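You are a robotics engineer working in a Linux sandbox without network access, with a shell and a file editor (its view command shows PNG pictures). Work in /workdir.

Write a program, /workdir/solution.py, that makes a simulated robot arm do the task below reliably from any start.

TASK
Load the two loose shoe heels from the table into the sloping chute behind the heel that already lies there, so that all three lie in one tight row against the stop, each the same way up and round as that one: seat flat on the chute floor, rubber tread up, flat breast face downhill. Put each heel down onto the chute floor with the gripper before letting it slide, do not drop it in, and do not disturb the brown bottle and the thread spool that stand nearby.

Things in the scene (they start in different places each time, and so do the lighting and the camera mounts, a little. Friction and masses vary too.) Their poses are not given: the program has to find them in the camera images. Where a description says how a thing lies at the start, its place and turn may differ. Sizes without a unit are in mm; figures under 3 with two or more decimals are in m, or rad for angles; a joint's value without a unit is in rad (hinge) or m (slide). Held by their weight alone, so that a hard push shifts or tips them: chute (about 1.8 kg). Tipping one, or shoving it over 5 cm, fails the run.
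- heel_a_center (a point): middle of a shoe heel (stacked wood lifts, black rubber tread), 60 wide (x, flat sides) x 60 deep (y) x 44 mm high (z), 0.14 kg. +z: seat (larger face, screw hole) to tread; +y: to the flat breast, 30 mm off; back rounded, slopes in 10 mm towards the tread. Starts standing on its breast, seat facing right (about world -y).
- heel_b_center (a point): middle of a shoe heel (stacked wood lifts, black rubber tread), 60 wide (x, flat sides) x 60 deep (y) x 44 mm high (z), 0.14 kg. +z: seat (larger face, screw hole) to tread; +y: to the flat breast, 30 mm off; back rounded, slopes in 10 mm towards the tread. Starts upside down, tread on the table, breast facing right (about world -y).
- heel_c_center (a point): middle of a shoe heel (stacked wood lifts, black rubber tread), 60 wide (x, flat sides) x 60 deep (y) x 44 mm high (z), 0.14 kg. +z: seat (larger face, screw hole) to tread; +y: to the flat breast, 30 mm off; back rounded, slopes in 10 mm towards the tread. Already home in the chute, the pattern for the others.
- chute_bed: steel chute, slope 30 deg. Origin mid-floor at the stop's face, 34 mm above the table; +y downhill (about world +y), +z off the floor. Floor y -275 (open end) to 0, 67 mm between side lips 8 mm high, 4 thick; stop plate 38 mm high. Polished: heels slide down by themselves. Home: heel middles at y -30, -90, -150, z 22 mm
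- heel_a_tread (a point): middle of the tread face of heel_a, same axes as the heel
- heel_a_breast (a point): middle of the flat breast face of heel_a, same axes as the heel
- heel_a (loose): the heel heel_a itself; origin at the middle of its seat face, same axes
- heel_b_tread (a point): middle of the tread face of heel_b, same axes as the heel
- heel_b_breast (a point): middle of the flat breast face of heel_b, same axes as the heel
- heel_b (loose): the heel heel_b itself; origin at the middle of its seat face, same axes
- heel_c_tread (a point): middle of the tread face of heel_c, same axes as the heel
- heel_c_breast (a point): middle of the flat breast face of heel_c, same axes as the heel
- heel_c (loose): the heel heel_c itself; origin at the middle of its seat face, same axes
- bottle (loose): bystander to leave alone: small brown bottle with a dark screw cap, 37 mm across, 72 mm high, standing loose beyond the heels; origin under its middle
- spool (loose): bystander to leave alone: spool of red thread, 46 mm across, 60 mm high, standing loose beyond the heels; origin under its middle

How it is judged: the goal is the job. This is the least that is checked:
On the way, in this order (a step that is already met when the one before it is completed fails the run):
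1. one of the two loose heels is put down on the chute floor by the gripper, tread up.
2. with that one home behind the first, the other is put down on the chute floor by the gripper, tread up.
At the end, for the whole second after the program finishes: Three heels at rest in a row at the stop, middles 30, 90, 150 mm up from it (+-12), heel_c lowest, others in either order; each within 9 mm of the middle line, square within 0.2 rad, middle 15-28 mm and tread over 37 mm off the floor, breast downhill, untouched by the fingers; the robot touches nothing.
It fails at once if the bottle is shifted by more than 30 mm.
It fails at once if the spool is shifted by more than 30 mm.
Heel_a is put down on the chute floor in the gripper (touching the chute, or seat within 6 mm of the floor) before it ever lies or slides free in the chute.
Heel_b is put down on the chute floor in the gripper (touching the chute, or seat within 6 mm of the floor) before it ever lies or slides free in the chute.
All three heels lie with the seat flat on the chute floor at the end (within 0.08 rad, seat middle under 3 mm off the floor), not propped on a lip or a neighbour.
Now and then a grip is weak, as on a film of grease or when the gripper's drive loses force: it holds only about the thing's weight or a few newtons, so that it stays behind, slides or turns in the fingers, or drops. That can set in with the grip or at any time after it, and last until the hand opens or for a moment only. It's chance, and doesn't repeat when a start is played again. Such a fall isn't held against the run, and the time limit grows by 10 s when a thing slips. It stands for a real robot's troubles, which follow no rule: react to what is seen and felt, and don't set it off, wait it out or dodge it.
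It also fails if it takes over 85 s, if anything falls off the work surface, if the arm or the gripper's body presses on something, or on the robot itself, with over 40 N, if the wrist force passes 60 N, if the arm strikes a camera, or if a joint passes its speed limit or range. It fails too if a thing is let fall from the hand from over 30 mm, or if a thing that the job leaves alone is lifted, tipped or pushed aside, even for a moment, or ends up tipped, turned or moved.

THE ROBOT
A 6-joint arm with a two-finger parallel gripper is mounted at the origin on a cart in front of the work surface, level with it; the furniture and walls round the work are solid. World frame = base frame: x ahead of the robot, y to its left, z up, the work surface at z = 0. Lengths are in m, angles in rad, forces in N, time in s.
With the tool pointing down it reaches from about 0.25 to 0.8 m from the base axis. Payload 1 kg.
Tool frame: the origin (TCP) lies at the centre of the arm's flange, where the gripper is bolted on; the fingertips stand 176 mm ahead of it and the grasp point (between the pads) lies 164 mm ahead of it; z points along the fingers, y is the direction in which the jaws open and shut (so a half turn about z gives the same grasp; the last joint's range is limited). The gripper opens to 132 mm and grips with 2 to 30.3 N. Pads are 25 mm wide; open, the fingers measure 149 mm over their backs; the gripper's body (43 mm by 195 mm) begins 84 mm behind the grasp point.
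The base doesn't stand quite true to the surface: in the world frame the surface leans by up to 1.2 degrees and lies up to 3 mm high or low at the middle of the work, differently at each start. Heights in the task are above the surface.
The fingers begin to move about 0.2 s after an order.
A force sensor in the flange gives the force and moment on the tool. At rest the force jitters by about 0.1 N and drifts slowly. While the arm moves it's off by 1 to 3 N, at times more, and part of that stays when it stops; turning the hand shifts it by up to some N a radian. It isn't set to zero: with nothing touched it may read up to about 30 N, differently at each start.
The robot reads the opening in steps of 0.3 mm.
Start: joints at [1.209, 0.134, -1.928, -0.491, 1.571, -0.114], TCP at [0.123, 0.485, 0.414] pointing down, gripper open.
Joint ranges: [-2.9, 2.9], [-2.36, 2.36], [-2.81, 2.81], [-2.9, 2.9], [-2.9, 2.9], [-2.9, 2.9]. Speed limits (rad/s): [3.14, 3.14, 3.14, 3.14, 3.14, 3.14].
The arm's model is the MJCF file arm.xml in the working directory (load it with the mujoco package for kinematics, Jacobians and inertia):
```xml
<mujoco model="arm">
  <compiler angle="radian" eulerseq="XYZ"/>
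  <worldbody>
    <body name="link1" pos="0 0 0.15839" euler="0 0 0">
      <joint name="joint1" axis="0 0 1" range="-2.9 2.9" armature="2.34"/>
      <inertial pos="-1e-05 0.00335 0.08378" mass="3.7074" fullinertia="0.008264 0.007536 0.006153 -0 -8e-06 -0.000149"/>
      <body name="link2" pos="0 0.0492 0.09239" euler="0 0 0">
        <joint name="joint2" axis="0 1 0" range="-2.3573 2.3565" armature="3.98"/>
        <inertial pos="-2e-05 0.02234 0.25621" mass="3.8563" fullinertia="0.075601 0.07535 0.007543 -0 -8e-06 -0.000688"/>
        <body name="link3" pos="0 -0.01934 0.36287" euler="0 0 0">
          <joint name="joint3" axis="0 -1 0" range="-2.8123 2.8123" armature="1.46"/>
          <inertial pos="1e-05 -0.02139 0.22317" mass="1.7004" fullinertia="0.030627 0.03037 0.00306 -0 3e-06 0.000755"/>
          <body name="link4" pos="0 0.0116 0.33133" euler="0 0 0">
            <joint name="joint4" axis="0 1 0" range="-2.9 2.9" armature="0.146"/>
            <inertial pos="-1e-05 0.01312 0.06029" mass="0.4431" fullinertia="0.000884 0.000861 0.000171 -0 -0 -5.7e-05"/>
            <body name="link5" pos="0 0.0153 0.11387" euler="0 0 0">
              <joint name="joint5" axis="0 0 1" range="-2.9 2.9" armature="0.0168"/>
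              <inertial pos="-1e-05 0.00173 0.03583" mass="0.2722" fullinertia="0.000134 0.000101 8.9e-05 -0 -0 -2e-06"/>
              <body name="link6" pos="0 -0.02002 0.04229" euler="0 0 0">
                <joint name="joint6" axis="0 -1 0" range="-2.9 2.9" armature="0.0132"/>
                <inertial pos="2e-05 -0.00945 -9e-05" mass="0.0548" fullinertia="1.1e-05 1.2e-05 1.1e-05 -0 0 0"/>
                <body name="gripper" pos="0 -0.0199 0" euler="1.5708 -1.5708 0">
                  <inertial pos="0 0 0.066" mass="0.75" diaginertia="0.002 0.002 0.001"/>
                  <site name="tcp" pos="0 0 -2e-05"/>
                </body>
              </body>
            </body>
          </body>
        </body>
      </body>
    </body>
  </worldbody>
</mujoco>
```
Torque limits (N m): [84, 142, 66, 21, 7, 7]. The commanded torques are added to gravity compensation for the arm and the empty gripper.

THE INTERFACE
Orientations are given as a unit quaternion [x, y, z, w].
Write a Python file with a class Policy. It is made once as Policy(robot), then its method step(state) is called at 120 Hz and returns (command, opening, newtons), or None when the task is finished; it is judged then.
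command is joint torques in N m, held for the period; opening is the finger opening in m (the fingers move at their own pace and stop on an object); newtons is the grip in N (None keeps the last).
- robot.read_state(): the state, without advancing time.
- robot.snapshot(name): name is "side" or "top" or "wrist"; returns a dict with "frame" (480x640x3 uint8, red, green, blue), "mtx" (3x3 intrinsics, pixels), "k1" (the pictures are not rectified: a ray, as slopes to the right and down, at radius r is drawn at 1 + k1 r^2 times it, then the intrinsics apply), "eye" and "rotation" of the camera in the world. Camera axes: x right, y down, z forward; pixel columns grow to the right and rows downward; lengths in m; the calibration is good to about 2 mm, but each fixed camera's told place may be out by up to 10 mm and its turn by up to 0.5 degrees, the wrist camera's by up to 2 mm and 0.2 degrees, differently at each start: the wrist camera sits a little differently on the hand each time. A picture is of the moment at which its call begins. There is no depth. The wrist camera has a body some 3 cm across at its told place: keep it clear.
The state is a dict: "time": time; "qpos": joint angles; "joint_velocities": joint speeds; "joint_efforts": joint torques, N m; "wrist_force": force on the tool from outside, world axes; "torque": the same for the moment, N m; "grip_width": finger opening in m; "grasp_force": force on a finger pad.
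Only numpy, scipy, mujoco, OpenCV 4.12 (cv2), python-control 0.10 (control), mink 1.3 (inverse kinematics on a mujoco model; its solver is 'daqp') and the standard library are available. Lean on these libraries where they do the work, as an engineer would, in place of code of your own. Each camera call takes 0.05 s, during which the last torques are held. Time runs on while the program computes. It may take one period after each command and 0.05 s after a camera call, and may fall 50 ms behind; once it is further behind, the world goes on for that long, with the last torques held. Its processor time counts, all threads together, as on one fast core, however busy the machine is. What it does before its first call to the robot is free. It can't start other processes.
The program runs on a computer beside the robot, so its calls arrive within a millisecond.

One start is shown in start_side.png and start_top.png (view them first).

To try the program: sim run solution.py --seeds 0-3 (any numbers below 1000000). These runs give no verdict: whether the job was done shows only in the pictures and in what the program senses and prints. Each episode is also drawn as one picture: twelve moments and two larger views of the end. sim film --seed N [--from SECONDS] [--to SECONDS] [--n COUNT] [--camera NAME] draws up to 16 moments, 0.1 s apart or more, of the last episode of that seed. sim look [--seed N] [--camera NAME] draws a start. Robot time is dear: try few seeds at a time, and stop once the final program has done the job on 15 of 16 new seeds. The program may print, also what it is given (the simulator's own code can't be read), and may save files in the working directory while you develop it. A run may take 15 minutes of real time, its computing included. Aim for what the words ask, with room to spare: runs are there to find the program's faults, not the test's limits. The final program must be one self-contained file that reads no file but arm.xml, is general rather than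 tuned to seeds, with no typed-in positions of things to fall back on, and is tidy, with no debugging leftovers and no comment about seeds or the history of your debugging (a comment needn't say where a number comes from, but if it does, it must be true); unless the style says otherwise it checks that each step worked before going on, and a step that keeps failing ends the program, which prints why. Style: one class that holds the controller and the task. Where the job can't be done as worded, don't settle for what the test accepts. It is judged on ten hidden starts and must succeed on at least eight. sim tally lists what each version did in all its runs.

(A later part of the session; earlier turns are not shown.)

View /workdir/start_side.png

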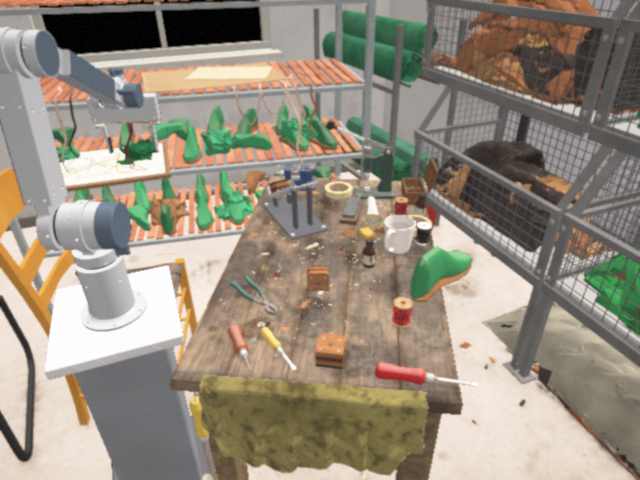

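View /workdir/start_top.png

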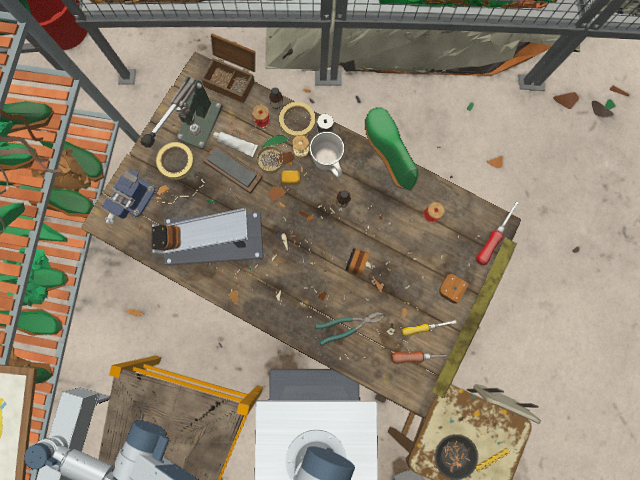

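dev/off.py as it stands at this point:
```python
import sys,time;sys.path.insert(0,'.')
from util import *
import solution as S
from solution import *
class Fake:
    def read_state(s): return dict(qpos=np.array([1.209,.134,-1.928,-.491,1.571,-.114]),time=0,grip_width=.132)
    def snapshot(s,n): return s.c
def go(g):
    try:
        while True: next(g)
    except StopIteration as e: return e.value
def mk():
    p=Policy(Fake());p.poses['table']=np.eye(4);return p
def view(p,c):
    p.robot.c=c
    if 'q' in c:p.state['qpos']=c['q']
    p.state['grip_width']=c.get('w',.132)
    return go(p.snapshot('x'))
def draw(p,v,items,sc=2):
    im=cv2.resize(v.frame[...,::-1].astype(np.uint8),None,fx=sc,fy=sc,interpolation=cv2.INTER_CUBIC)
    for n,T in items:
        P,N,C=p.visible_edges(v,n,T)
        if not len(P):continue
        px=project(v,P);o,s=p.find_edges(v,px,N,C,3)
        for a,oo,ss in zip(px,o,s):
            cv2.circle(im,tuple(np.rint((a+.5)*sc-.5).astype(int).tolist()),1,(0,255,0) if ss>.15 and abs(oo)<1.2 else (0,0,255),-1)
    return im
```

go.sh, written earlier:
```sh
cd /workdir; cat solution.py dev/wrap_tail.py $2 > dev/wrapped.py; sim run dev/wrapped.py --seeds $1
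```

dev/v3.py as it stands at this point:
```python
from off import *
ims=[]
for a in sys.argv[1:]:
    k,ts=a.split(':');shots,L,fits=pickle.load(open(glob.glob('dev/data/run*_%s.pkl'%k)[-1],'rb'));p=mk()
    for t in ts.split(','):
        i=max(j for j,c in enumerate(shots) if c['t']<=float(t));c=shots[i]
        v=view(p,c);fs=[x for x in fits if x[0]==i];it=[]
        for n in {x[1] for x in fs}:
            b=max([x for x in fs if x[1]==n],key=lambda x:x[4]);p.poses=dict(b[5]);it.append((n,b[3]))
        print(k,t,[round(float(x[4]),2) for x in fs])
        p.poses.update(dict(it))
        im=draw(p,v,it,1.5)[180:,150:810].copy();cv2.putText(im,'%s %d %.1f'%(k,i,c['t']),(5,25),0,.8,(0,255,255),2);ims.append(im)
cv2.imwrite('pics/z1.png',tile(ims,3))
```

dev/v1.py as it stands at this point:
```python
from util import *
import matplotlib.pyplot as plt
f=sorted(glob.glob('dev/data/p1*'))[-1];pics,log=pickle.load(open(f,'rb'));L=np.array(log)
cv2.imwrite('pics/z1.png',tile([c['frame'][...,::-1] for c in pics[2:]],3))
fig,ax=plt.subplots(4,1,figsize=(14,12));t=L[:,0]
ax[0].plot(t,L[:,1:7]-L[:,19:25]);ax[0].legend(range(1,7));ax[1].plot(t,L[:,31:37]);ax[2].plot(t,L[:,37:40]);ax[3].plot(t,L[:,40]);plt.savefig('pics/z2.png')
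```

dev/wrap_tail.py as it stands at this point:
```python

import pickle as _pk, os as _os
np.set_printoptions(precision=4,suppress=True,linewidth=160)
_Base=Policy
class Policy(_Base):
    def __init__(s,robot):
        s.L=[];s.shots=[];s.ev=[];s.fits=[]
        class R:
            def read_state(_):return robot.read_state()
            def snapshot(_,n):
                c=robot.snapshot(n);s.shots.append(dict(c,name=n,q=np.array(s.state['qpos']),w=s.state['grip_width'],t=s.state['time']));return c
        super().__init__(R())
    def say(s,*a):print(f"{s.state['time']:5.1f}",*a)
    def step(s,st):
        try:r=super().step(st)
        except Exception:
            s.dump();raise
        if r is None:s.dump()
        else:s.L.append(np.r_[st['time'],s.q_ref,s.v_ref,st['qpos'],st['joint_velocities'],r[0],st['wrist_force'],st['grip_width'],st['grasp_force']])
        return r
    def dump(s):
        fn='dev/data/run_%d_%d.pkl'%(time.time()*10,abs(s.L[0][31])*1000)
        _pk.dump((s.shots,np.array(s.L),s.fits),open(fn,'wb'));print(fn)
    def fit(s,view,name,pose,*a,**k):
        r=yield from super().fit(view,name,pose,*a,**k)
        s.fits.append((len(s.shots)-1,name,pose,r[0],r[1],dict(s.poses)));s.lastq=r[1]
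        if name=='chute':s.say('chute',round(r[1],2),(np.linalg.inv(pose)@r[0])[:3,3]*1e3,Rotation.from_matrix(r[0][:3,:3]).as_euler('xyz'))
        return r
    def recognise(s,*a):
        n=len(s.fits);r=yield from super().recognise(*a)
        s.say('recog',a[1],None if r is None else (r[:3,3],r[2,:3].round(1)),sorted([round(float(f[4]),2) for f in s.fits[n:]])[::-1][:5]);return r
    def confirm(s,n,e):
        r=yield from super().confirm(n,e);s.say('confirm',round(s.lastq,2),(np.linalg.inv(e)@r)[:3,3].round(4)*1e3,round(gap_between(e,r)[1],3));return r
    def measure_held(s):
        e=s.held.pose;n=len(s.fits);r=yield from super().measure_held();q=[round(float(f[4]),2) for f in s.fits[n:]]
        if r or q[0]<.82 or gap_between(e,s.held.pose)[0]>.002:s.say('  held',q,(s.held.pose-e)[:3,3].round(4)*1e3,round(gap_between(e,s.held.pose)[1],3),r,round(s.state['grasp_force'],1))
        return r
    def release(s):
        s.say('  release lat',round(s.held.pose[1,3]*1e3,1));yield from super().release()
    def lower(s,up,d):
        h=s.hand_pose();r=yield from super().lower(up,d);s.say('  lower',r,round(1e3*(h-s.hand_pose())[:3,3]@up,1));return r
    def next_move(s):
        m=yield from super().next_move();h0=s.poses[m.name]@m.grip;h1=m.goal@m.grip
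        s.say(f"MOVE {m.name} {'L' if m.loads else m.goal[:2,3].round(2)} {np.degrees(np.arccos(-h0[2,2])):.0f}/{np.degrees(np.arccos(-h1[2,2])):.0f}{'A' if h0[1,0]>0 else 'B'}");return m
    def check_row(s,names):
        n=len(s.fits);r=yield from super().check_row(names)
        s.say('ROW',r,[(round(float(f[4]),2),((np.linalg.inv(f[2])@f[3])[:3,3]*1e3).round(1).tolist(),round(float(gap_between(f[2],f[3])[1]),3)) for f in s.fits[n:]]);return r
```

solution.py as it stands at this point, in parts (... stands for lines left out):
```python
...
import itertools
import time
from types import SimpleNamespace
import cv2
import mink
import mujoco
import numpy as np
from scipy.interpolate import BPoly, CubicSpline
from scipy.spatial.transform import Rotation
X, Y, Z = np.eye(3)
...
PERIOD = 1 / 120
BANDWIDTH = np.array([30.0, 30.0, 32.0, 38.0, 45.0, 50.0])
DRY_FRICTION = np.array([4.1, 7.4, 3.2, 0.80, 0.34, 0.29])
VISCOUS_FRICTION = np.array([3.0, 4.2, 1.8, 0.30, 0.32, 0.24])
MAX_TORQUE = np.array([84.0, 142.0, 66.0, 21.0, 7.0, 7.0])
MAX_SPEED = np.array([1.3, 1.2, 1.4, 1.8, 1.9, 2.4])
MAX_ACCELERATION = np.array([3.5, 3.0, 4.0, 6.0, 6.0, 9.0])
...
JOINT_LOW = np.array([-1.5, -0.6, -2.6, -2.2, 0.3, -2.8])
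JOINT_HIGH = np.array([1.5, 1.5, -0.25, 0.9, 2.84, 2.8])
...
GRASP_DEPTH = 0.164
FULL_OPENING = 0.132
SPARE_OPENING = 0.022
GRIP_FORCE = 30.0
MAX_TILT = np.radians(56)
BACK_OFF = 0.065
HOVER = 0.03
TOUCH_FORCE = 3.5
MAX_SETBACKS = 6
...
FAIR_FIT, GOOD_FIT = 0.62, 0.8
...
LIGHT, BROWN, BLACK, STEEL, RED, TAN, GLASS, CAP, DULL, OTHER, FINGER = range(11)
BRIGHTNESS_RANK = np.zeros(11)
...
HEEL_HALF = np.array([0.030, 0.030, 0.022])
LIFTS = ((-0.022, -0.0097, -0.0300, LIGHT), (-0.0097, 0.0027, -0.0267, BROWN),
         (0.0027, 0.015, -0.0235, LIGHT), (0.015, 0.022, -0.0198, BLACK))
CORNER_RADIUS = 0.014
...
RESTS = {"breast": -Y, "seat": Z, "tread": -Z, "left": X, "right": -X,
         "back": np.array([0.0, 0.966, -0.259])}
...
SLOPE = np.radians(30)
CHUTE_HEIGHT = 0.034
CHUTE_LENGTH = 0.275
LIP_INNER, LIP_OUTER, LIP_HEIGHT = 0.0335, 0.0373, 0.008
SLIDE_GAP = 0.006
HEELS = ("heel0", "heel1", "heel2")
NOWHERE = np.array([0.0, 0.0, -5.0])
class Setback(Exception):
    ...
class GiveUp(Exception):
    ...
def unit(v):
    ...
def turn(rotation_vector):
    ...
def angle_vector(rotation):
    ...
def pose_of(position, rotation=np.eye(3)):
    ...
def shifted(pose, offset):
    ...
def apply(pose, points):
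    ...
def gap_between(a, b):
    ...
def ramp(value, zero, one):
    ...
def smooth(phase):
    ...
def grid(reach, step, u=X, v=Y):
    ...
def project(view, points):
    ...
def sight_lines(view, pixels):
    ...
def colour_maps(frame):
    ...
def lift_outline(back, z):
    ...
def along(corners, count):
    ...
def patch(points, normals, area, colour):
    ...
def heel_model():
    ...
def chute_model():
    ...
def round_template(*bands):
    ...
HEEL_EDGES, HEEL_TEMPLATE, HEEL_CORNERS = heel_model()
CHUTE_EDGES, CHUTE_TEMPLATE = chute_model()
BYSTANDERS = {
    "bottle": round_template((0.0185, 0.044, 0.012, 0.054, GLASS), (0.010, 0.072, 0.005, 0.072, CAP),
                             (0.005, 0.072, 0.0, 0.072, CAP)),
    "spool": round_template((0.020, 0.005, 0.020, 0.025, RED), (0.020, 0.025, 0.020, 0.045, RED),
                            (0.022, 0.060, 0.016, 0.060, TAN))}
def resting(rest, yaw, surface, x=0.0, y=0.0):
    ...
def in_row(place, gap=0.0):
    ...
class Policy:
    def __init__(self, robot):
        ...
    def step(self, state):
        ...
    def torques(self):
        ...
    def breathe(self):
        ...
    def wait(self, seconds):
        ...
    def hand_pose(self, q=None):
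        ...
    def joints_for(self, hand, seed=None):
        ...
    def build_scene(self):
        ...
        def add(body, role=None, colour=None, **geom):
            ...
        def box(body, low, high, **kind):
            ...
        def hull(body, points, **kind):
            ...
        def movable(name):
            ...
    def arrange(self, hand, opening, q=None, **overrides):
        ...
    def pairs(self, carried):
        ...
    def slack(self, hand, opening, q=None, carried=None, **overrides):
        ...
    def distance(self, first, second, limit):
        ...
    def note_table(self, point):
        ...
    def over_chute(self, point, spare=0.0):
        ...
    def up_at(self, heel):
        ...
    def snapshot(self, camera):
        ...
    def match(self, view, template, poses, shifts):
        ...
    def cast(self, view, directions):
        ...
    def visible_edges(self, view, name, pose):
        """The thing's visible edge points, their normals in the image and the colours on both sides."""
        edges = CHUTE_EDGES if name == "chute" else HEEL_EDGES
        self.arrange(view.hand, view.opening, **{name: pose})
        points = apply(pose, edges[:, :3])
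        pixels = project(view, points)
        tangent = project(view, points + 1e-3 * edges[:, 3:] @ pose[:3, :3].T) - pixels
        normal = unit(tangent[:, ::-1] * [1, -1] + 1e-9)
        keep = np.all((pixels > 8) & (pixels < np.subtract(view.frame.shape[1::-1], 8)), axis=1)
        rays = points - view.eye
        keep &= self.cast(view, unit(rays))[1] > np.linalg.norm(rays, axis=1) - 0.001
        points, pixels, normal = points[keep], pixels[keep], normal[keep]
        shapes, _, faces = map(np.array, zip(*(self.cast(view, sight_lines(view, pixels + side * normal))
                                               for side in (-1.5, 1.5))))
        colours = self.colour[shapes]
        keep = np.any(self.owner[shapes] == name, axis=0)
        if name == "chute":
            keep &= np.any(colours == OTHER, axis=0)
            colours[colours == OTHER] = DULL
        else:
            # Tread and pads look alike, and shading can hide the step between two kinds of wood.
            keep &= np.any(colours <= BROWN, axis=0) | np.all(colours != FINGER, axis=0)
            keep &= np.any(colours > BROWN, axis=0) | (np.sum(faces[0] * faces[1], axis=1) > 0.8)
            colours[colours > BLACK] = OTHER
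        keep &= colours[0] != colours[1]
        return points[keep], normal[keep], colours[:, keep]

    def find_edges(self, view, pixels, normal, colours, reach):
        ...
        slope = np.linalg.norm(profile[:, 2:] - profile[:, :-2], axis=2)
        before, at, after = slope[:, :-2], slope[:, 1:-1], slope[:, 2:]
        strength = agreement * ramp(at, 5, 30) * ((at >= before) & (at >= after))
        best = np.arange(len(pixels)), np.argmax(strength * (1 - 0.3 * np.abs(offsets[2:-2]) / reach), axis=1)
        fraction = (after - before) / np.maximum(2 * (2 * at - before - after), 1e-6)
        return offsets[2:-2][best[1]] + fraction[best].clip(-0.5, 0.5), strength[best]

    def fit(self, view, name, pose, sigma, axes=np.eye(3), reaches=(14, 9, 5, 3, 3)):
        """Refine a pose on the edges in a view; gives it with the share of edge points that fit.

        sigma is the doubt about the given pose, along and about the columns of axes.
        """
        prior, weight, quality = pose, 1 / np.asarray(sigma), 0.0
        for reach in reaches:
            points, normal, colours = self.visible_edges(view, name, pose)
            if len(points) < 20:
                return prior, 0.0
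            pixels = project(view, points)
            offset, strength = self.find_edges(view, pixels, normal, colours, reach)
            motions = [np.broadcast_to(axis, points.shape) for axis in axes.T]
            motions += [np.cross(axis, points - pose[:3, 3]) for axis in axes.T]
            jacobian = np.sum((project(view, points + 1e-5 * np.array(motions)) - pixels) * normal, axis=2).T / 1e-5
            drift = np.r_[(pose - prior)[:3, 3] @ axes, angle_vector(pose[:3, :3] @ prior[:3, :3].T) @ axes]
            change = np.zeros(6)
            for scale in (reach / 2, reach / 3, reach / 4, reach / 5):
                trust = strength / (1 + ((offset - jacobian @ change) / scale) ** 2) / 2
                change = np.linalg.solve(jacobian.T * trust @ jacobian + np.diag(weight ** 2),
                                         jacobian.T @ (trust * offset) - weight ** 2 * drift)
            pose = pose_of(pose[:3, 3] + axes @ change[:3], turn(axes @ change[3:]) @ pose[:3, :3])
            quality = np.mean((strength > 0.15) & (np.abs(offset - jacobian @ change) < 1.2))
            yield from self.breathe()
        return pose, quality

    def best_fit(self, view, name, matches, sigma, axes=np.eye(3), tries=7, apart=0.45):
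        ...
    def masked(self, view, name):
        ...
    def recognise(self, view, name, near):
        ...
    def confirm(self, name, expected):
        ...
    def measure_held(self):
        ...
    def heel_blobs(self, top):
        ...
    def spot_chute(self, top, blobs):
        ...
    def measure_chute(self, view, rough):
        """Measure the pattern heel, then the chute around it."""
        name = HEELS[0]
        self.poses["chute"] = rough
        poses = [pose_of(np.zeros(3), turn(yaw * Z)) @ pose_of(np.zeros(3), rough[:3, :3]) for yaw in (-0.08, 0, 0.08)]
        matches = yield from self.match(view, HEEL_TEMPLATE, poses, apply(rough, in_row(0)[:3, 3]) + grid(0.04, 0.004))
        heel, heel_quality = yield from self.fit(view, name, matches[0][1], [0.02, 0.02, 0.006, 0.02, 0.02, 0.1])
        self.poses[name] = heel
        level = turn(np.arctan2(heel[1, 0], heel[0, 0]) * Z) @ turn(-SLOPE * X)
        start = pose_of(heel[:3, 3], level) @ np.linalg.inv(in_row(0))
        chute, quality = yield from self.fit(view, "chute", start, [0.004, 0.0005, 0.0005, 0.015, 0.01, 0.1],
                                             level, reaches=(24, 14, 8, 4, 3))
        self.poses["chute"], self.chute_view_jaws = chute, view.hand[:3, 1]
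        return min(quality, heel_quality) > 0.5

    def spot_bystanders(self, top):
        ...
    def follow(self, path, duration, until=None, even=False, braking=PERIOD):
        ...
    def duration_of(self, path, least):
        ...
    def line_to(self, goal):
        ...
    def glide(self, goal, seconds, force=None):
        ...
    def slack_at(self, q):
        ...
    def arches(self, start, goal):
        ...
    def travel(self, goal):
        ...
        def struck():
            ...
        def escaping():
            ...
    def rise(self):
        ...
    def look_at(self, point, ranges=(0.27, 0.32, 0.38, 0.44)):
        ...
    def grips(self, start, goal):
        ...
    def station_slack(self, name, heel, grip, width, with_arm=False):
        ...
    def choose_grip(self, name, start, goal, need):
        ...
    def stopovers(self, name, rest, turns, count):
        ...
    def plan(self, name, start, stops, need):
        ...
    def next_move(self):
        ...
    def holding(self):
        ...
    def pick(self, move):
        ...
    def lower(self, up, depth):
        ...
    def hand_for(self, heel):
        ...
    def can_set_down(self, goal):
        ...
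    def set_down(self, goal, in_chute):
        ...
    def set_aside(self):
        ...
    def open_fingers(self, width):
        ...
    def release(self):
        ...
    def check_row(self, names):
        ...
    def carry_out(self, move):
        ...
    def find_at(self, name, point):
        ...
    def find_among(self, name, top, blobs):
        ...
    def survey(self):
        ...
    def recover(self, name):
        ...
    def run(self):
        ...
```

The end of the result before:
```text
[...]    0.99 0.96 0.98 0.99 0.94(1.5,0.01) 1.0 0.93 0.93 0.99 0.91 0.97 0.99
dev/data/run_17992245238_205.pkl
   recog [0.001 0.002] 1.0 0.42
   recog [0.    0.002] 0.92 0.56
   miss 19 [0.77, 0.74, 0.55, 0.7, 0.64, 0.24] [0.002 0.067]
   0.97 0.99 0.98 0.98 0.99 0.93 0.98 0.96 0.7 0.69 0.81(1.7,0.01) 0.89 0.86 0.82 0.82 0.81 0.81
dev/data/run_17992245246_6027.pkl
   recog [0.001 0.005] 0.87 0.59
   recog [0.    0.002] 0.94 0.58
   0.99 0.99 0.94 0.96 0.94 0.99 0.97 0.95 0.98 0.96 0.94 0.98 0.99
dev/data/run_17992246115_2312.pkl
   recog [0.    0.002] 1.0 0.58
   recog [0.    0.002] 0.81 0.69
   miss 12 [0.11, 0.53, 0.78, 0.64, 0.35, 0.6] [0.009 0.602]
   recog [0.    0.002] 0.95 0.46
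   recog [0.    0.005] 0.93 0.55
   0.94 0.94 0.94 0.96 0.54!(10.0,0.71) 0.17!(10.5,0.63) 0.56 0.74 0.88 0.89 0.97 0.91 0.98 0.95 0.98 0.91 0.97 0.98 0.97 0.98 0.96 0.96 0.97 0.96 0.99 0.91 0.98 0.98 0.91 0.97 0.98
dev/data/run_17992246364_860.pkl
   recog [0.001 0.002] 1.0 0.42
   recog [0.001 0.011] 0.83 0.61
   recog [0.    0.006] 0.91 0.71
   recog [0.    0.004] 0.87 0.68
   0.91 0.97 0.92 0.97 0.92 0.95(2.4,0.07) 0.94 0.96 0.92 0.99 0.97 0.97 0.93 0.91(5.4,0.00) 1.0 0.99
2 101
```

```bash
cd /workdir; cat > dev/v4.py <<'E'
from off import *
ims=[]
for a in sys.argv[1:]:
    k,ts=a.split(':');shots,L,fits=pickle.load(open(glob.glob('dev/data/run*_%s.pkl'%k)[-1],'rb'));p=mk()
    for i in map(int,ts.split(',')):
        c=shots[i];v=view(p,c);fs=[x for x in fits if x[0]==i];_,n,T0,T1,q,P=fs[0];p.poses=dict(P)
        if len(fs)>6:T0=max(fs,key=lambda x:x[4])[3]
        T,q=go(p.fit(v,n,T0,[0.002, 0.002, 0.002, 0.02, 0.04, 0.02],v.hand[:3,:3]));print(q,gap_between(T,T0),c['w'])
        im=draw(p,v,[(n,T)],2)[340:940,330:990].copy();cv2.putText(im,'%s %d %.1f'%(k,i,c['t']),(5,25),0,.8,(0,255,255),2);ims.append(im)
cv2.imwrite('pics/z1.png',tile(ims,3))
E
python dev/v4.py 2312:12,16,4 205:18,19,22; python - <<'E'
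import pickle,glob,numpy as np
for k,a,b in(('860',43.9,45.3),('2312',18.3,18.9)):
    s,L,f=pickle.load(open(glob.glob('/workdir/dev/data/run*_%s.pkl'%k)[-1],'rb'));m=(L[:,0]>a)&(L[:,0]<b);print(np.round(L[m][::3][:,[0,34,35]]*[1,1e3,1],1).tolist())
E
```

View /workdir/pics/z1.png

```text
0.5428571428571428 (np.float64(0.0012049244827939036), np.float64(0.13693785249013105)) 0.059840000000000004
0.5619047619047619 (np.float64(0.0012355837185707606), np.float64(0.13300557806268473)) 0.059840000000000004
0.8060344827586207 (np.float64(0.00042054867003826334), np.float64(0.003849319665948956)) 0.13192
0.7014925373134329 (np.float64(0.000572296190190762), np.float64(0.006810366258858222)) 0.059840000000000004
0.6962962962962963 (np.float64(0.0010470108629687656), np.float64(0.005529938892664223)) 0.059840000000000004
0.7542372881355932 (np.float64(0.005661311143853449), np.float64(0.03391426541953721)) 0.059840000000000004
[[43.9, 81.9, 0.0], [43.9, 81.9, 0.0], [44.0, 80.9, 0.0], [44.0, 78.2, 0.0], [44.0, 73.8, 0.0], [44.0, 68.7, 0.0], [44.1, 63.2, 0.0], [44.1, 59.8, 30.0], [44.1, 59.8, 30.0], [44.1, 59.8, 30.0], [44.2, 59.8, 30.0], [44.2, 59.8, 30.0], [44.3, 59.8, 30.0], [44.3, 59.8, 30.0], [44.3, 59.8, 30.0], [44.3, 59.8, 30.0], [44.4, 59.8, 30.0], [44.4, 59.8, 30.0], [44.4, 59.8, 30.0], [44.4, 59.8, 30.0], [44.5, 59.8, 15.6], [44.5, 59.8, 12.4], [44.5, 59.8, 11.4], [44.5, 59.8, 11.1], [44.6, 59.8, 11.0], [44.6, 59.8, 11.0], [44.6, 59.8, 11.0], [44.6, 59.8, 30.0], [44.7, 59.8, 30.0], [44.7, 59.8, 30.0], [44.7, 59.8, 30.0], [44.7, 59.8, 30.0], [44.8, 59.8, 30.0], [44.8, 59.8, 30.0], [44.8, 59.8, 30.0], [44.8, 59.8, 30.0], [44.9, 59.8, 30.0], [44.9, 59.8, 30.0], [44.9, 59.8, 30.0], [44.9, 59.8, 30.0], [45.0, 59.8, 30.0], [45.0, 59.8, 30.0], [45.0, 59.8, 30.0], [45.0, 59.8, 30.0], [45.1, 59.8, 30.0], [45.1, 59.8, 30.0], [45.2, 59.8, 30.0], [45.2, 59.8, 30.0], [45.2, 59.8, 30.0], [45.2, 59.8, 30.0], [45.3, 59.8, 30.0], [45.3, 59.8, 30.0]]
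[[18.3, 81.9, 0.0], [18.3, 80.9, 0.0], [18.4, 78.2, 0.0], [18.4, 73.8, 0.0], [18.4, 68.7, 0.0], [18.4, 63.2, 0.0], [18.5, 59.8, 30.0], [18.5, 59.8, 30.0], [18.5, 59.8, 30.0], [18.5, 59.8, 30.0], [18.6, 59.8, 30.0], [18.6, 59.8, 30.0], [18.7, 59.8, 20.7], [18.7, 59.8, 18.2], [18.7, 59.8, 17.5], [18.7, 59.8, 17.2], [18.8, 59.8, 17.1], [18.8, 59.8, 17.1], [18.8, 59.8, 17.1], [18.8, 59.8, 30.0], [18.9, 59.8, 30.0], [18.9, 59.8, 30.0]]
```

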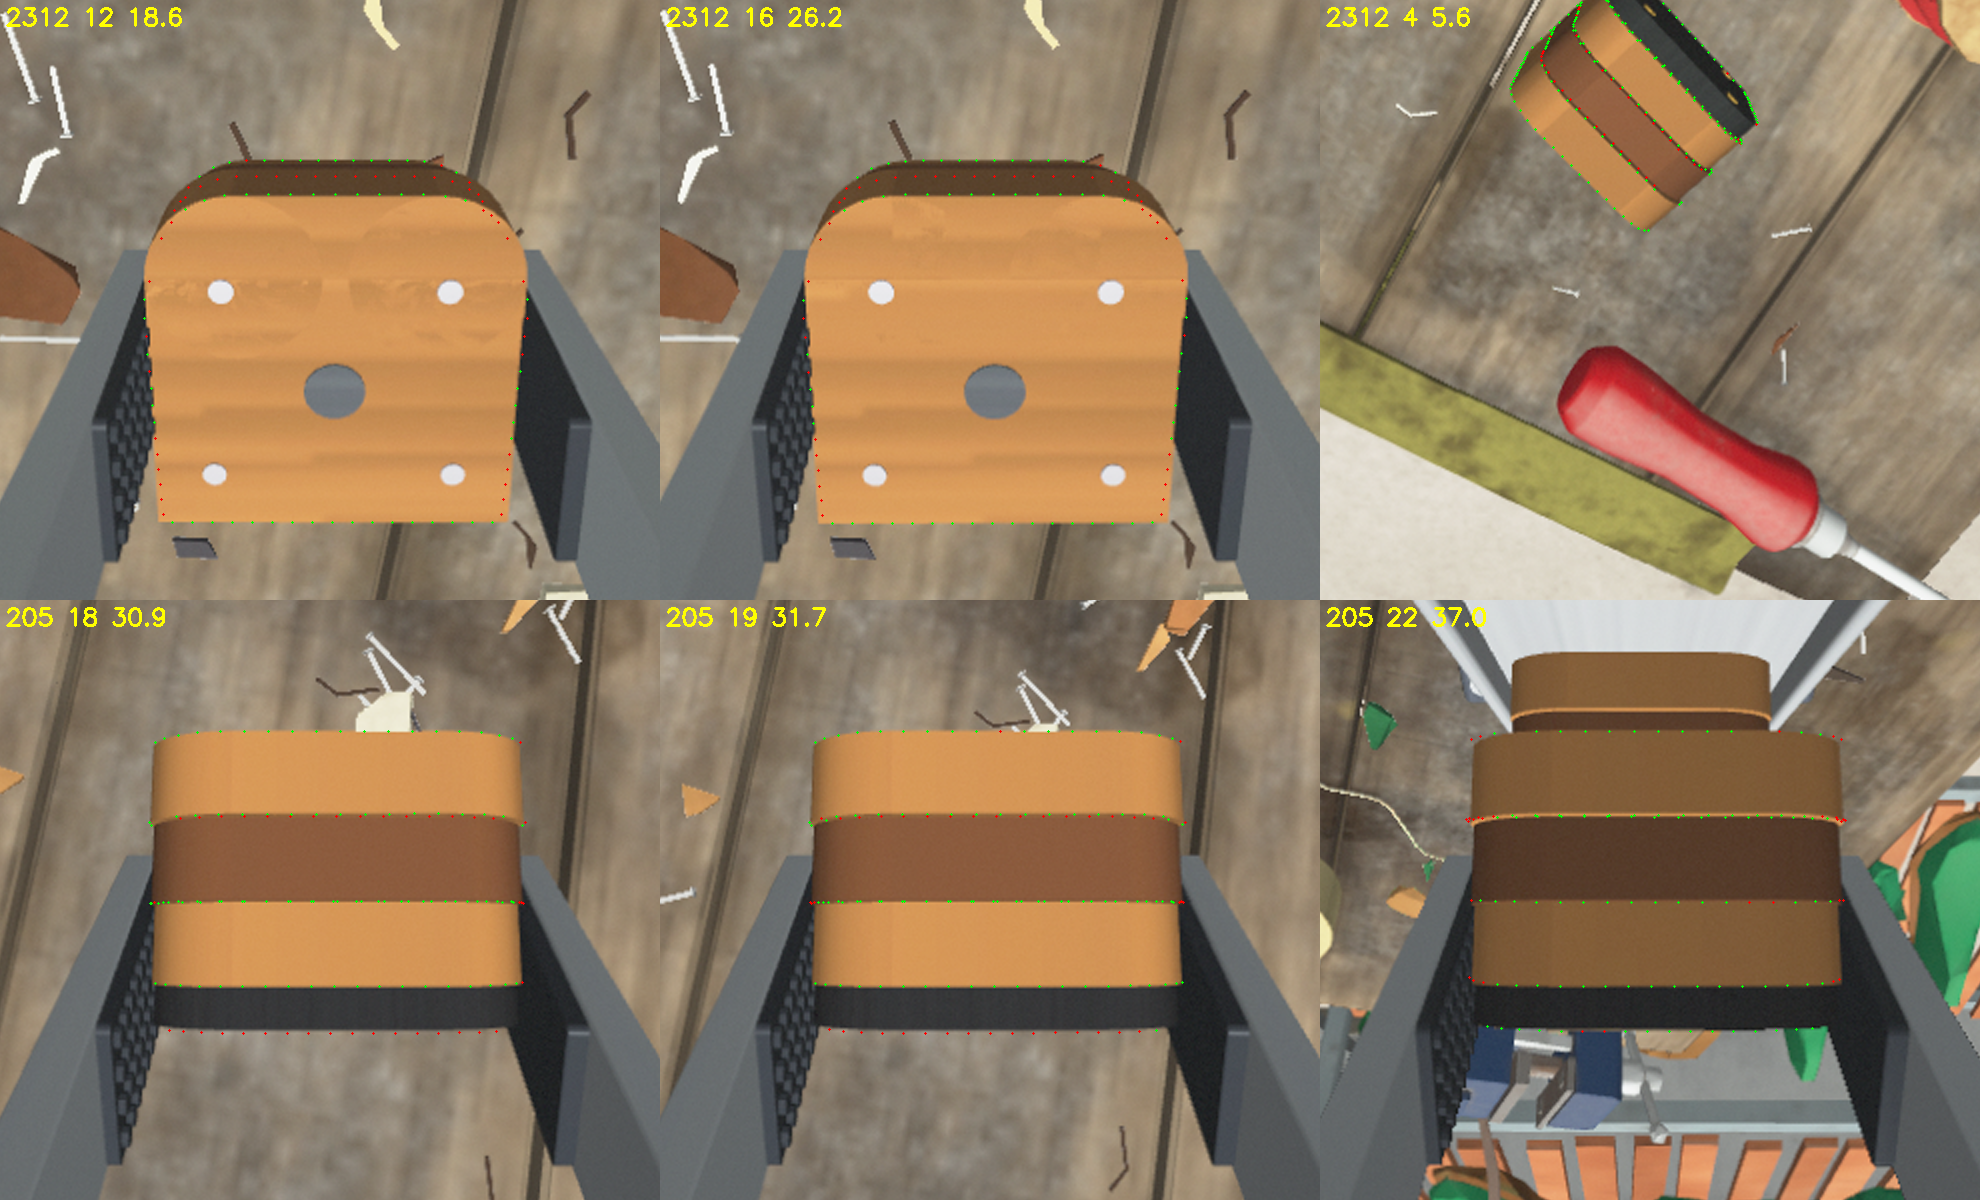

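```bash
cd /workdir; python - <<'E'
exec(open('dev/ed.py').read())
rep("""            keep &= np.any(colours > BROWN, axis=0) | (np.sum(faces[0] * faces[1], axis=1) > 0.8)
""","""            facing = np.sum(faces * unit(view.eye - points), axis=2).min(axis=0)
            keep &= np.any(colours > BROWN, axis=0) | ((np.sum(faces[0] * faces[1], axis=1) > 0.8) & (facing > 0.3))
""")
rep("""    def fit(self, view, name, pose, sigma, axes=np.eye(3), reaches=(14, 9, 5, 3, 3)):
        \"\"\"Refine a pose on the edges in a view; gives it with the share of edge points that fit.

        sigma is the doubt about the given pose, along and about the columns of axes.
        \"\"\"
""","""    def fit(self, view, name, pose, sigma, axes=np.eye(3)):
        \"\"\"Refine a pose on the edges in a view; gives it with the share of edge points that fit.

        sigma is the doubt about the given pose, along and about the columns of axes.
        \"\"\"
        best = pose, 0.0
        for reaches in ((5, 4, 3, 3), (10, 7, 4, 3, 3), (20, 12, 7, 4, 3, 3)):
            found = yield from self.settle(view, name, pose, sigma, axes, reaches)
            if found[1] > best[1] + 0.02:
                best = found
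            if best[1] > 0.92:
                break
        return best

    def settle(self, view, name, pose, sigma, axes, reaches):
        \"\"\"Robust Gauss-Newton steps towards the edges found within each reach, in pixels.\"\"\"
""")
rep("""            quality = np.mean((strength > 0.15) & (np.abs(offset - jacobian @ change) < 1.2))
""","""            tolerance = max(1.2, 0.0006 * view.focal[0] / np.linalg.norm(pose[:3, 3] - view.eye))
            quality = np.mean((strength > 0.15) & (np.abs(offset - jacobian @ change) < tolerance))
""")
rep("""0.015, 0.01, 0.1],
                                             level, reaches=(24, 14, 8, 4, 3))""","0.015, 0.01, 0.1], level)")
save()
E
time python dev/t4.py 6
```

```text
dev/data/run_17992243111_2689.pkl
   recog [0.    0.002] 0.94 0.69
   recog [0.001 0.001] 0.94 0.46
   0.96 0.95 1.0 0.99 0.86 0.99 0.97 0.97 0.96 0.83 1.0 0.99
dev/data/run_17992245178_557.pkl
   recog [0.    0.005] 0.94 0.58
   recog [0.001 0.006] 0.89 0.6
   0.99 0.96 0.98 0.99 0.94(1.5,0.01) 1.0 0.93 0.94 0.99 0.91 0.97 0.99
dev/data/run_17992245238_205.pkl
   recog [0.001 0.002] 1.0 0.47
   recog [0.    0.002] 0.92 0.56
   0.97 0.99 0.99 0.99 0.99 0.93 0.98 0.98 0.95 0.92 0.86(1.6,0.01) 0.93 0.91 0.86 0.86 0.85 0.85
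dev/data/run_17992245246_6027.pkl
   recog [0.001 0.005] 0.86 0.66
   recog [0.    0.002] 0.94 0.57
   0.99 0.99 0.96 0.98 0.96 0.99 0.97 0.98 0.98 0.96 0.97 1.0 0.99
dev/data/run_17992246115_2312.pkl
   recog [0.    0.002] 1.0 0.55
   recog [0.    0.003] 0.82 0.72
   miss 12 [0.61, 0.66, 0.85, 0.8, 0.63, 0.41] [0.001 0.082]
   recog [0.    0.004] 0.97 0.63
   miss 16 [0.32, 0.91, 0.88, 0.6, 0.81, 0.32] [0.001 0.07 ]
   recog [0.    0.005] 0.93 0.55
   0.94 0.95 0.96 0.98 0.79 1.0(4.8,0.02) 0.8 0.88 0.89 0.9 0.96 0.91 0.98 0.95 0.98 0.91 0.99 0.99 0.99 0.99 0.97 0.98 0.97 0.98 0.99 0.91 0.98 0.98 0.91 0.98 0.98
dev/data/run_17992246364_860.pkl
   recog [0.001 0.002] 1.0 0.52
   recog [0.001 0.013] 0.88 0.62
   recog [0.    0.005] 0.92 0.71
   recog [0.    0.004] 0.91 0.7
   0.93 0.97 0.93 0.97 0.93 0.95(2.1,0.07) 0.96 0.98 0.93 0.99 0.97 0.97 0.93 0.9(5.4,0.00) 1.0 0.99
2 101

real	0m51.556s
user	0m51.738s
sys	0m0.292s
```

```bash
cd /workdir; python - <<'E'
s=open('dev/wrap_tail.py').read()
s=s.replace("sorted([round(float(f[4]),2) for f in s.fits[n:]])[::-1][:5]","round(float(max(f[4] for f in s.fits[n:])),2),r is not None and round(float(max([0]+[f[4] for f in s.fits[n:] if gap_between(f[3],r)[1]>.3])),2)")
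open('dev/wrap_tail.py','w').write(s)
E
bash dev/go.sh 2-3;bash dev/go.sh 6-9
```

```text
seed 2: ran (39.55 s)
  peaks (forces smoothed over 0.04 s; joint_speed as a share of its limit): {'wrist_N': 2.54, 'joint_speed': 0.76}
  printed:
      2.5 chute 0.99 [ 0.1506  0.0033 -0.2029] [-0.5073 -0.0021 -0.1645]
      5.1 recog heel1 (array([ 0.4551, -0.3024,  0.0162]), array([ 0., -0., -1.])) 0.99 0.47
      7.0 recog heel2 (array([ 0.5366, -0.109 ,  0.0274]), array([ 0., -1.,  0.])) 0.94 0.53
      7.2 MOVE heel1 [ 0.49 -0.26] 40/51A
      8.5 confirm 0.98 [-0.1  0.5 -0.2] 0.007
     14.8   lower True 12.9
     14.9   release lat 0.3
     16.0 confirm 0.98 [ 0.2 -0.3 -0.1] 0.003
     16.0 MOVE heel1 L 29/31A
     18.1 confirm 0.97 [-0.  -0.5 -0.7] 0.012
     24.0   lower True 11.1
     24.1   release lat 0.4
     26.3 ROW [] [(0.94, [-0.2, 0.2, 0.8], 0.033), (0.96, [0.5, 0.3, 0.4], 0.006)]
     26.3 MOVE heel2 L 30/31B
     30.1 confirm 0.91 [-1.3 -0.9  0.6] 0.013
     35.8   lower True 10.0
     35.9   release lat 0.3
     38.2 ROW [] [(0.99, [-1.5, 1.6, 1.3], 0.018), (0.89, [-0.8, 2.3, 0.2], 0.014), (0.93, [-1.2, 1.3, 1.3], 0.014)]
    All three heels lie in the row at 38.2 s.
    dev/data/run_17992249826_205.pkl
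seed 3: ran (43.96 s)
  peaks (forces smoothed over 0.04 s; joint_speed as a share of its limit): {'wrist_N': 4.68, 'joint_speed': 0.76}
  printed:
      2.3 chute 0.96 [ 0.5748  0.0029 -0.2675] [-0.5127 -0.0047  0.0264]
      4.3 recog heel1 (array([ 0.4906, -0.0313,  0.0188]), array([ 0., -0., -1.])) 1.0 0.64
      6.3 recog heel2 (array([ 0.5353, -0.3334,  0.027 ]), array([ 0., -1.,  0.])) 0.82 0.73
      6.5 MOVE heel2 L 30/31A
      7.9 confirm 0.99 [1.  2.1 0.3] 0.006
     13.4   lower True 9.8
     13.5   release lat 0.1
     15.7 ROW [] [(0.93, [-0.4, -0.2, 1.1], 0.032), (0.96, [0.1, -0.2, 1.3], 0.018)]
     15.9 MOVE heel1 [ 0.5  -0.13] 0/0A
     17.5 confirm 1.0 [ 0.7 -0.2  0.2] 0.014
     22.5   lower True 13.1
     22.6   release lat 0.1
     23.6 confirm 0.94 [-0.2 -0.4  0.1] 0.008
     23.7 MOVE heel1 [ 0.5  -0.13] 45/45A
     25.1 confirm 0.99 [0.1 0.2 1.2] 0.008
     27.2   held [0.9] [3.  0.  1.6] 0.003 False 30.0
     31.4   lower True 12.2
     31.4   release lat 0.1
     32.5 confirm 0.95 [-0.2  0.3 -0.1] 0.015
     32.5 MOVE heel1 L 30/31A
     34.4 confirm 0.97 [0.  1.1 0.8] 0.013
     40.2   lower True 10.5
     40.3   release lat 0.1
     42.7 ROW [] [(0.9, [1.4, -1.6, 0.7], 0.048), (0.85, [-0.2, -1.3, 0.5], 0.034), (0.95, [-0.6, -1.5, -0.8], 0.039)]
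    All three heels lie in the row at 42.7 s.
    dev/data/run_17992250010_2312.pkl
seed 2 drawn, picture: /workdir/pics/film_28_2.png
seed 3 drawn, picture: /workdir/pics/film_28_3.png
2 run
seed 6: ran (37.33 s)
  peaks (forces smoothed over 0.04 s; joint_speed as a share of its limit): {'wrist_N': 2.77, 'joint_speed': 0.61}
  printed:
      2.1 chute 0.99 [-0.4997  0.0001 -0.0711] [-0.5212  0.0048 -0.0425]
      4.4 recog heel1 (array([ 0.4779, -0.0499,  0.0268]), array([-0.,  0., -1.])) 0.95 0.48
      6.5 recog heel2 (array([ 0.4708, -0.3506,  0.0351]), array([-0., -1., -0.])) 0.96 0.72
      6.6 MOVE heel2 L 26/35A
      7.7 confirm 1.0 [ 0.7  2.1 -0.1] 0.012
     13.8   lower True 10.5
     13.8   release lat 0.7
     16.2 ROW [] [(0.95, [0.3, -1.1, 1.8], 0.042), (0.95, [0.3, -0.5, 1.0], 0.01)]
     16.2 MOVE heel1 [ 0.48 -0.13] 45/45A
     18.7 confirm 0.95 [-0.2 -0.5  1.3] 0.013
     24.9   lower True 12.2
     25.0   release lat 0.6
     26.1 confirm 0.95 [ 0.1  0.2 -0.1] 0.01
     26.1 MOVE heel1 L 25/35A
     27.8 confirm 0.98 [0.  0.4 1.5] 0.014
     33.5   lower True 10.5
     33.6   release lat 0.7
     36.0 ROW [] [(0.95, [0.3, -1.1, 1.8], 0.041), (0.9, [0.3, -0.3, 1.0], 0.011), (0.96, [0.5, -0.4, 0.1], 0.006)]
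    All three heels lie in the row at 36.0 s.
    dev/data/run_17992250846_2230.pkl
seed 7: ran (37.22 s)
  peaks (forces smoothed over 0.04 s; joint_speed as a share of its limit): {'wrist_N': 2.21, 'joint_speed': 0.73}
  printed:
      2.1 chute 0.96 [ 0.2398  0.0009 -0.0913] [-0.5137 -0.0018 -0.1104]
      5.1 recog heel1 (array([ 0.4806, -0.309 ,  0.0179]), array([ 0., -0., -1.])) 0.97 0.6
      6.9 recog heel2 (array([ 0.5196, -0.113 ,  0.0304]), array([-0., -1.,  0.])) 0.81 0.59
      7.0 MOVE heel2 L 30/31A
      8.3 confirm 0.95 [0.6 1.8 0.1] 0.006
     14.0   lower True 10.7
     14.1   release lat -0.4
     16.4 ROW [] [(0.84, [-0.2, -0.7, 1.8], 0.03), (0.96, [0.1, -0.3, 0.6], 0.008)]
     16.5 MOVE heel1 [ 0.55 -0.13] 45/46A
     18.4 confirm 0.98 [0.2 0.2 1.1] 0.009
     24.7   lower True 11.7
     24.8   release lat -0.5
     25.8 confirm 0.98 [ 0.1  0.3 -0.1] 0.009
     25.9 MOVE heel1 L 29/31A
     27.8 confirm 0.97 [0.  0.7 0.2] 0.014
     33.4   lower True 11.1
     33.5   release lat -0.4
     35.9 ROW [] [(0.83, [-0.1, -0.7, 1.7], 0.033), (0.94, [0.1, -0.2, 0.6], 0.01), (0.96, [0.1, -0.3, -0.5], 0.007)]
    All three heels lie in the row at 35.9 s.
    dev/data/run_17992250813_1370.pkl
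seed 8: ran (41.2 s)
  peaks (forces smoothed over 0.04 s; joint_speed as a share of its limit): {'wrist_N': 8.92, 'joint_speed': 0.74}
  printed:
      2.1 chute 0.97 [-0.1921  0.0003 -0.1577] [-0.5216  0.0019  0.1165]
      5.5 recog heel1 (array([ 0.4975, -0.3307,  0.0319]), array([-0., -1., -0.])) 0.86 0.67
      7.1 recog heel2 (array([ 0.4852, -0.1239,  0.023 ]), array([-0.,  0., -1.])) 0.95 0.64
      7.2 MOVE heel1 L 26/35A
      8.6 confirm 1.0 [0.3 1.1 0.2] 0.01
     14.7   lower True 10.3
     14.7   release lat -0.6
     17.0 ROW [] [(0.97, [-0.0, -1.1, 1.7], 0.045), (0.95, [0.1, -0.4, 1.0], 0.008)]
     17.1 MOVE heel2 [ 0.49 -0.1 ] 45/45A
    Setback at 17.9 s: the hand struck something
     21.2 recog heel2 (array([ 0.4852, -0.1239,  0.023 ]), array([-0.,  0., -1.])) 0.9 0.53
     21.3 MOVE heel2 [ 0.49 -0.1 ] 45/45A
     22.6 confirm 0.98 [0.2 0.2 0.9] 0.008
     28.7   lower True 12.2
     28.8   release lat -0.6
     29.9 confirm 0.98 [ 0.3  0.1 -0. ] 0.005
     29.9 MOVE heel2 L 25/35A
     31.6 confirm 0.96 [-0.1  0.1  0.4] 0.013
     37.4   lower True 12.1
     37.5   release lat -0.6
     39.9 ROW [] [(0.86, [-3.4, -4.7, -1.0], 0.065), (0.94, [-0.1, -3.2, -2.1], 0.078), (0.97, [1.0, -4.5, -2.7], 0.055)]
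    All three heels lie in the row at 39.9 s.
    dev/data/run_17992250911_215.pkl
seed 9: ran (39.22 s)
  peaks (forces smoothed over 0.04 s; joint_speed as a share of its limit): {'wrist_N': 3.08, 'joint_speed': 0.76}
  printed:
      2.3 chute 0.99 [-0.3799  0.     -0.0834] [-0.523   0.0033  0.1178]
      4.5 recog heel1 (array([ 0.4925, -0.1395,  0.0236]), array([-0.,  0., -1.])) 0.96 0.51
      6.1 recog heel2 (array([ 0.4493, -0.2569,  0.0342]), array([-0., -1., -0.])) 0.86 0.62
      6.3 MOVE heel2 L 26/35A
      7.5 confirm 0.96 [ 1.2  1.8 -0.8] 0.009
     13.3   lower True 10.8
     13.4   release lat 0.9
     15.7 ROW [] [(0.97, [0.0, -0.5, 0.9], 0.042), (0.94, [0.6, -0.0, 0.9], 0.009)]
     15.7 MOVE heel1 [ 0.5  -0.17] 45/44B
     19.5 confirm 0.93 [-1.7  2.5 -0.7] 0.012
     25.8   lower True 13.6
     26.3   held [0.75, 0.69, 0.65, 0.75, 0.5, 0.32] [ 0.  -0.  -0.2] 0.006 False 30.0
     26.3   release lat 0.9
     27.4 confirm 0.9 [-0.1  0.4 -0. ] 0.016
     27.5 MOVE heel1 L 26/35B
     29.6 confirm 0.88 [-0.1 -3.2  0.1] 0.005
     35.5   lower True 12.5
     35.6   release lat 0.9
     37.9 ROW [] [(0.98, [-2.1, -2.0, -1.1], 0.019), (0.94, [-1.3, -1.9, -1.2], 0.025), (0.96, [-2.0, -2.1, -0.6], 0.027)]
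    All three heels lie in the row at 37.9 s.
    dev/data/run_17992250887_2396.pkl
seed 6 drawn, picture: /workdir/pics/film_32_6.png
seed 7 drawn, picture: /workdir/pics/film_32_7.png
seed 8 drawn, picture: /workdir/pics/film_32_8.png
seed 9 drawn, picture: /workdir/pics/film_32_9.png
4 run
```

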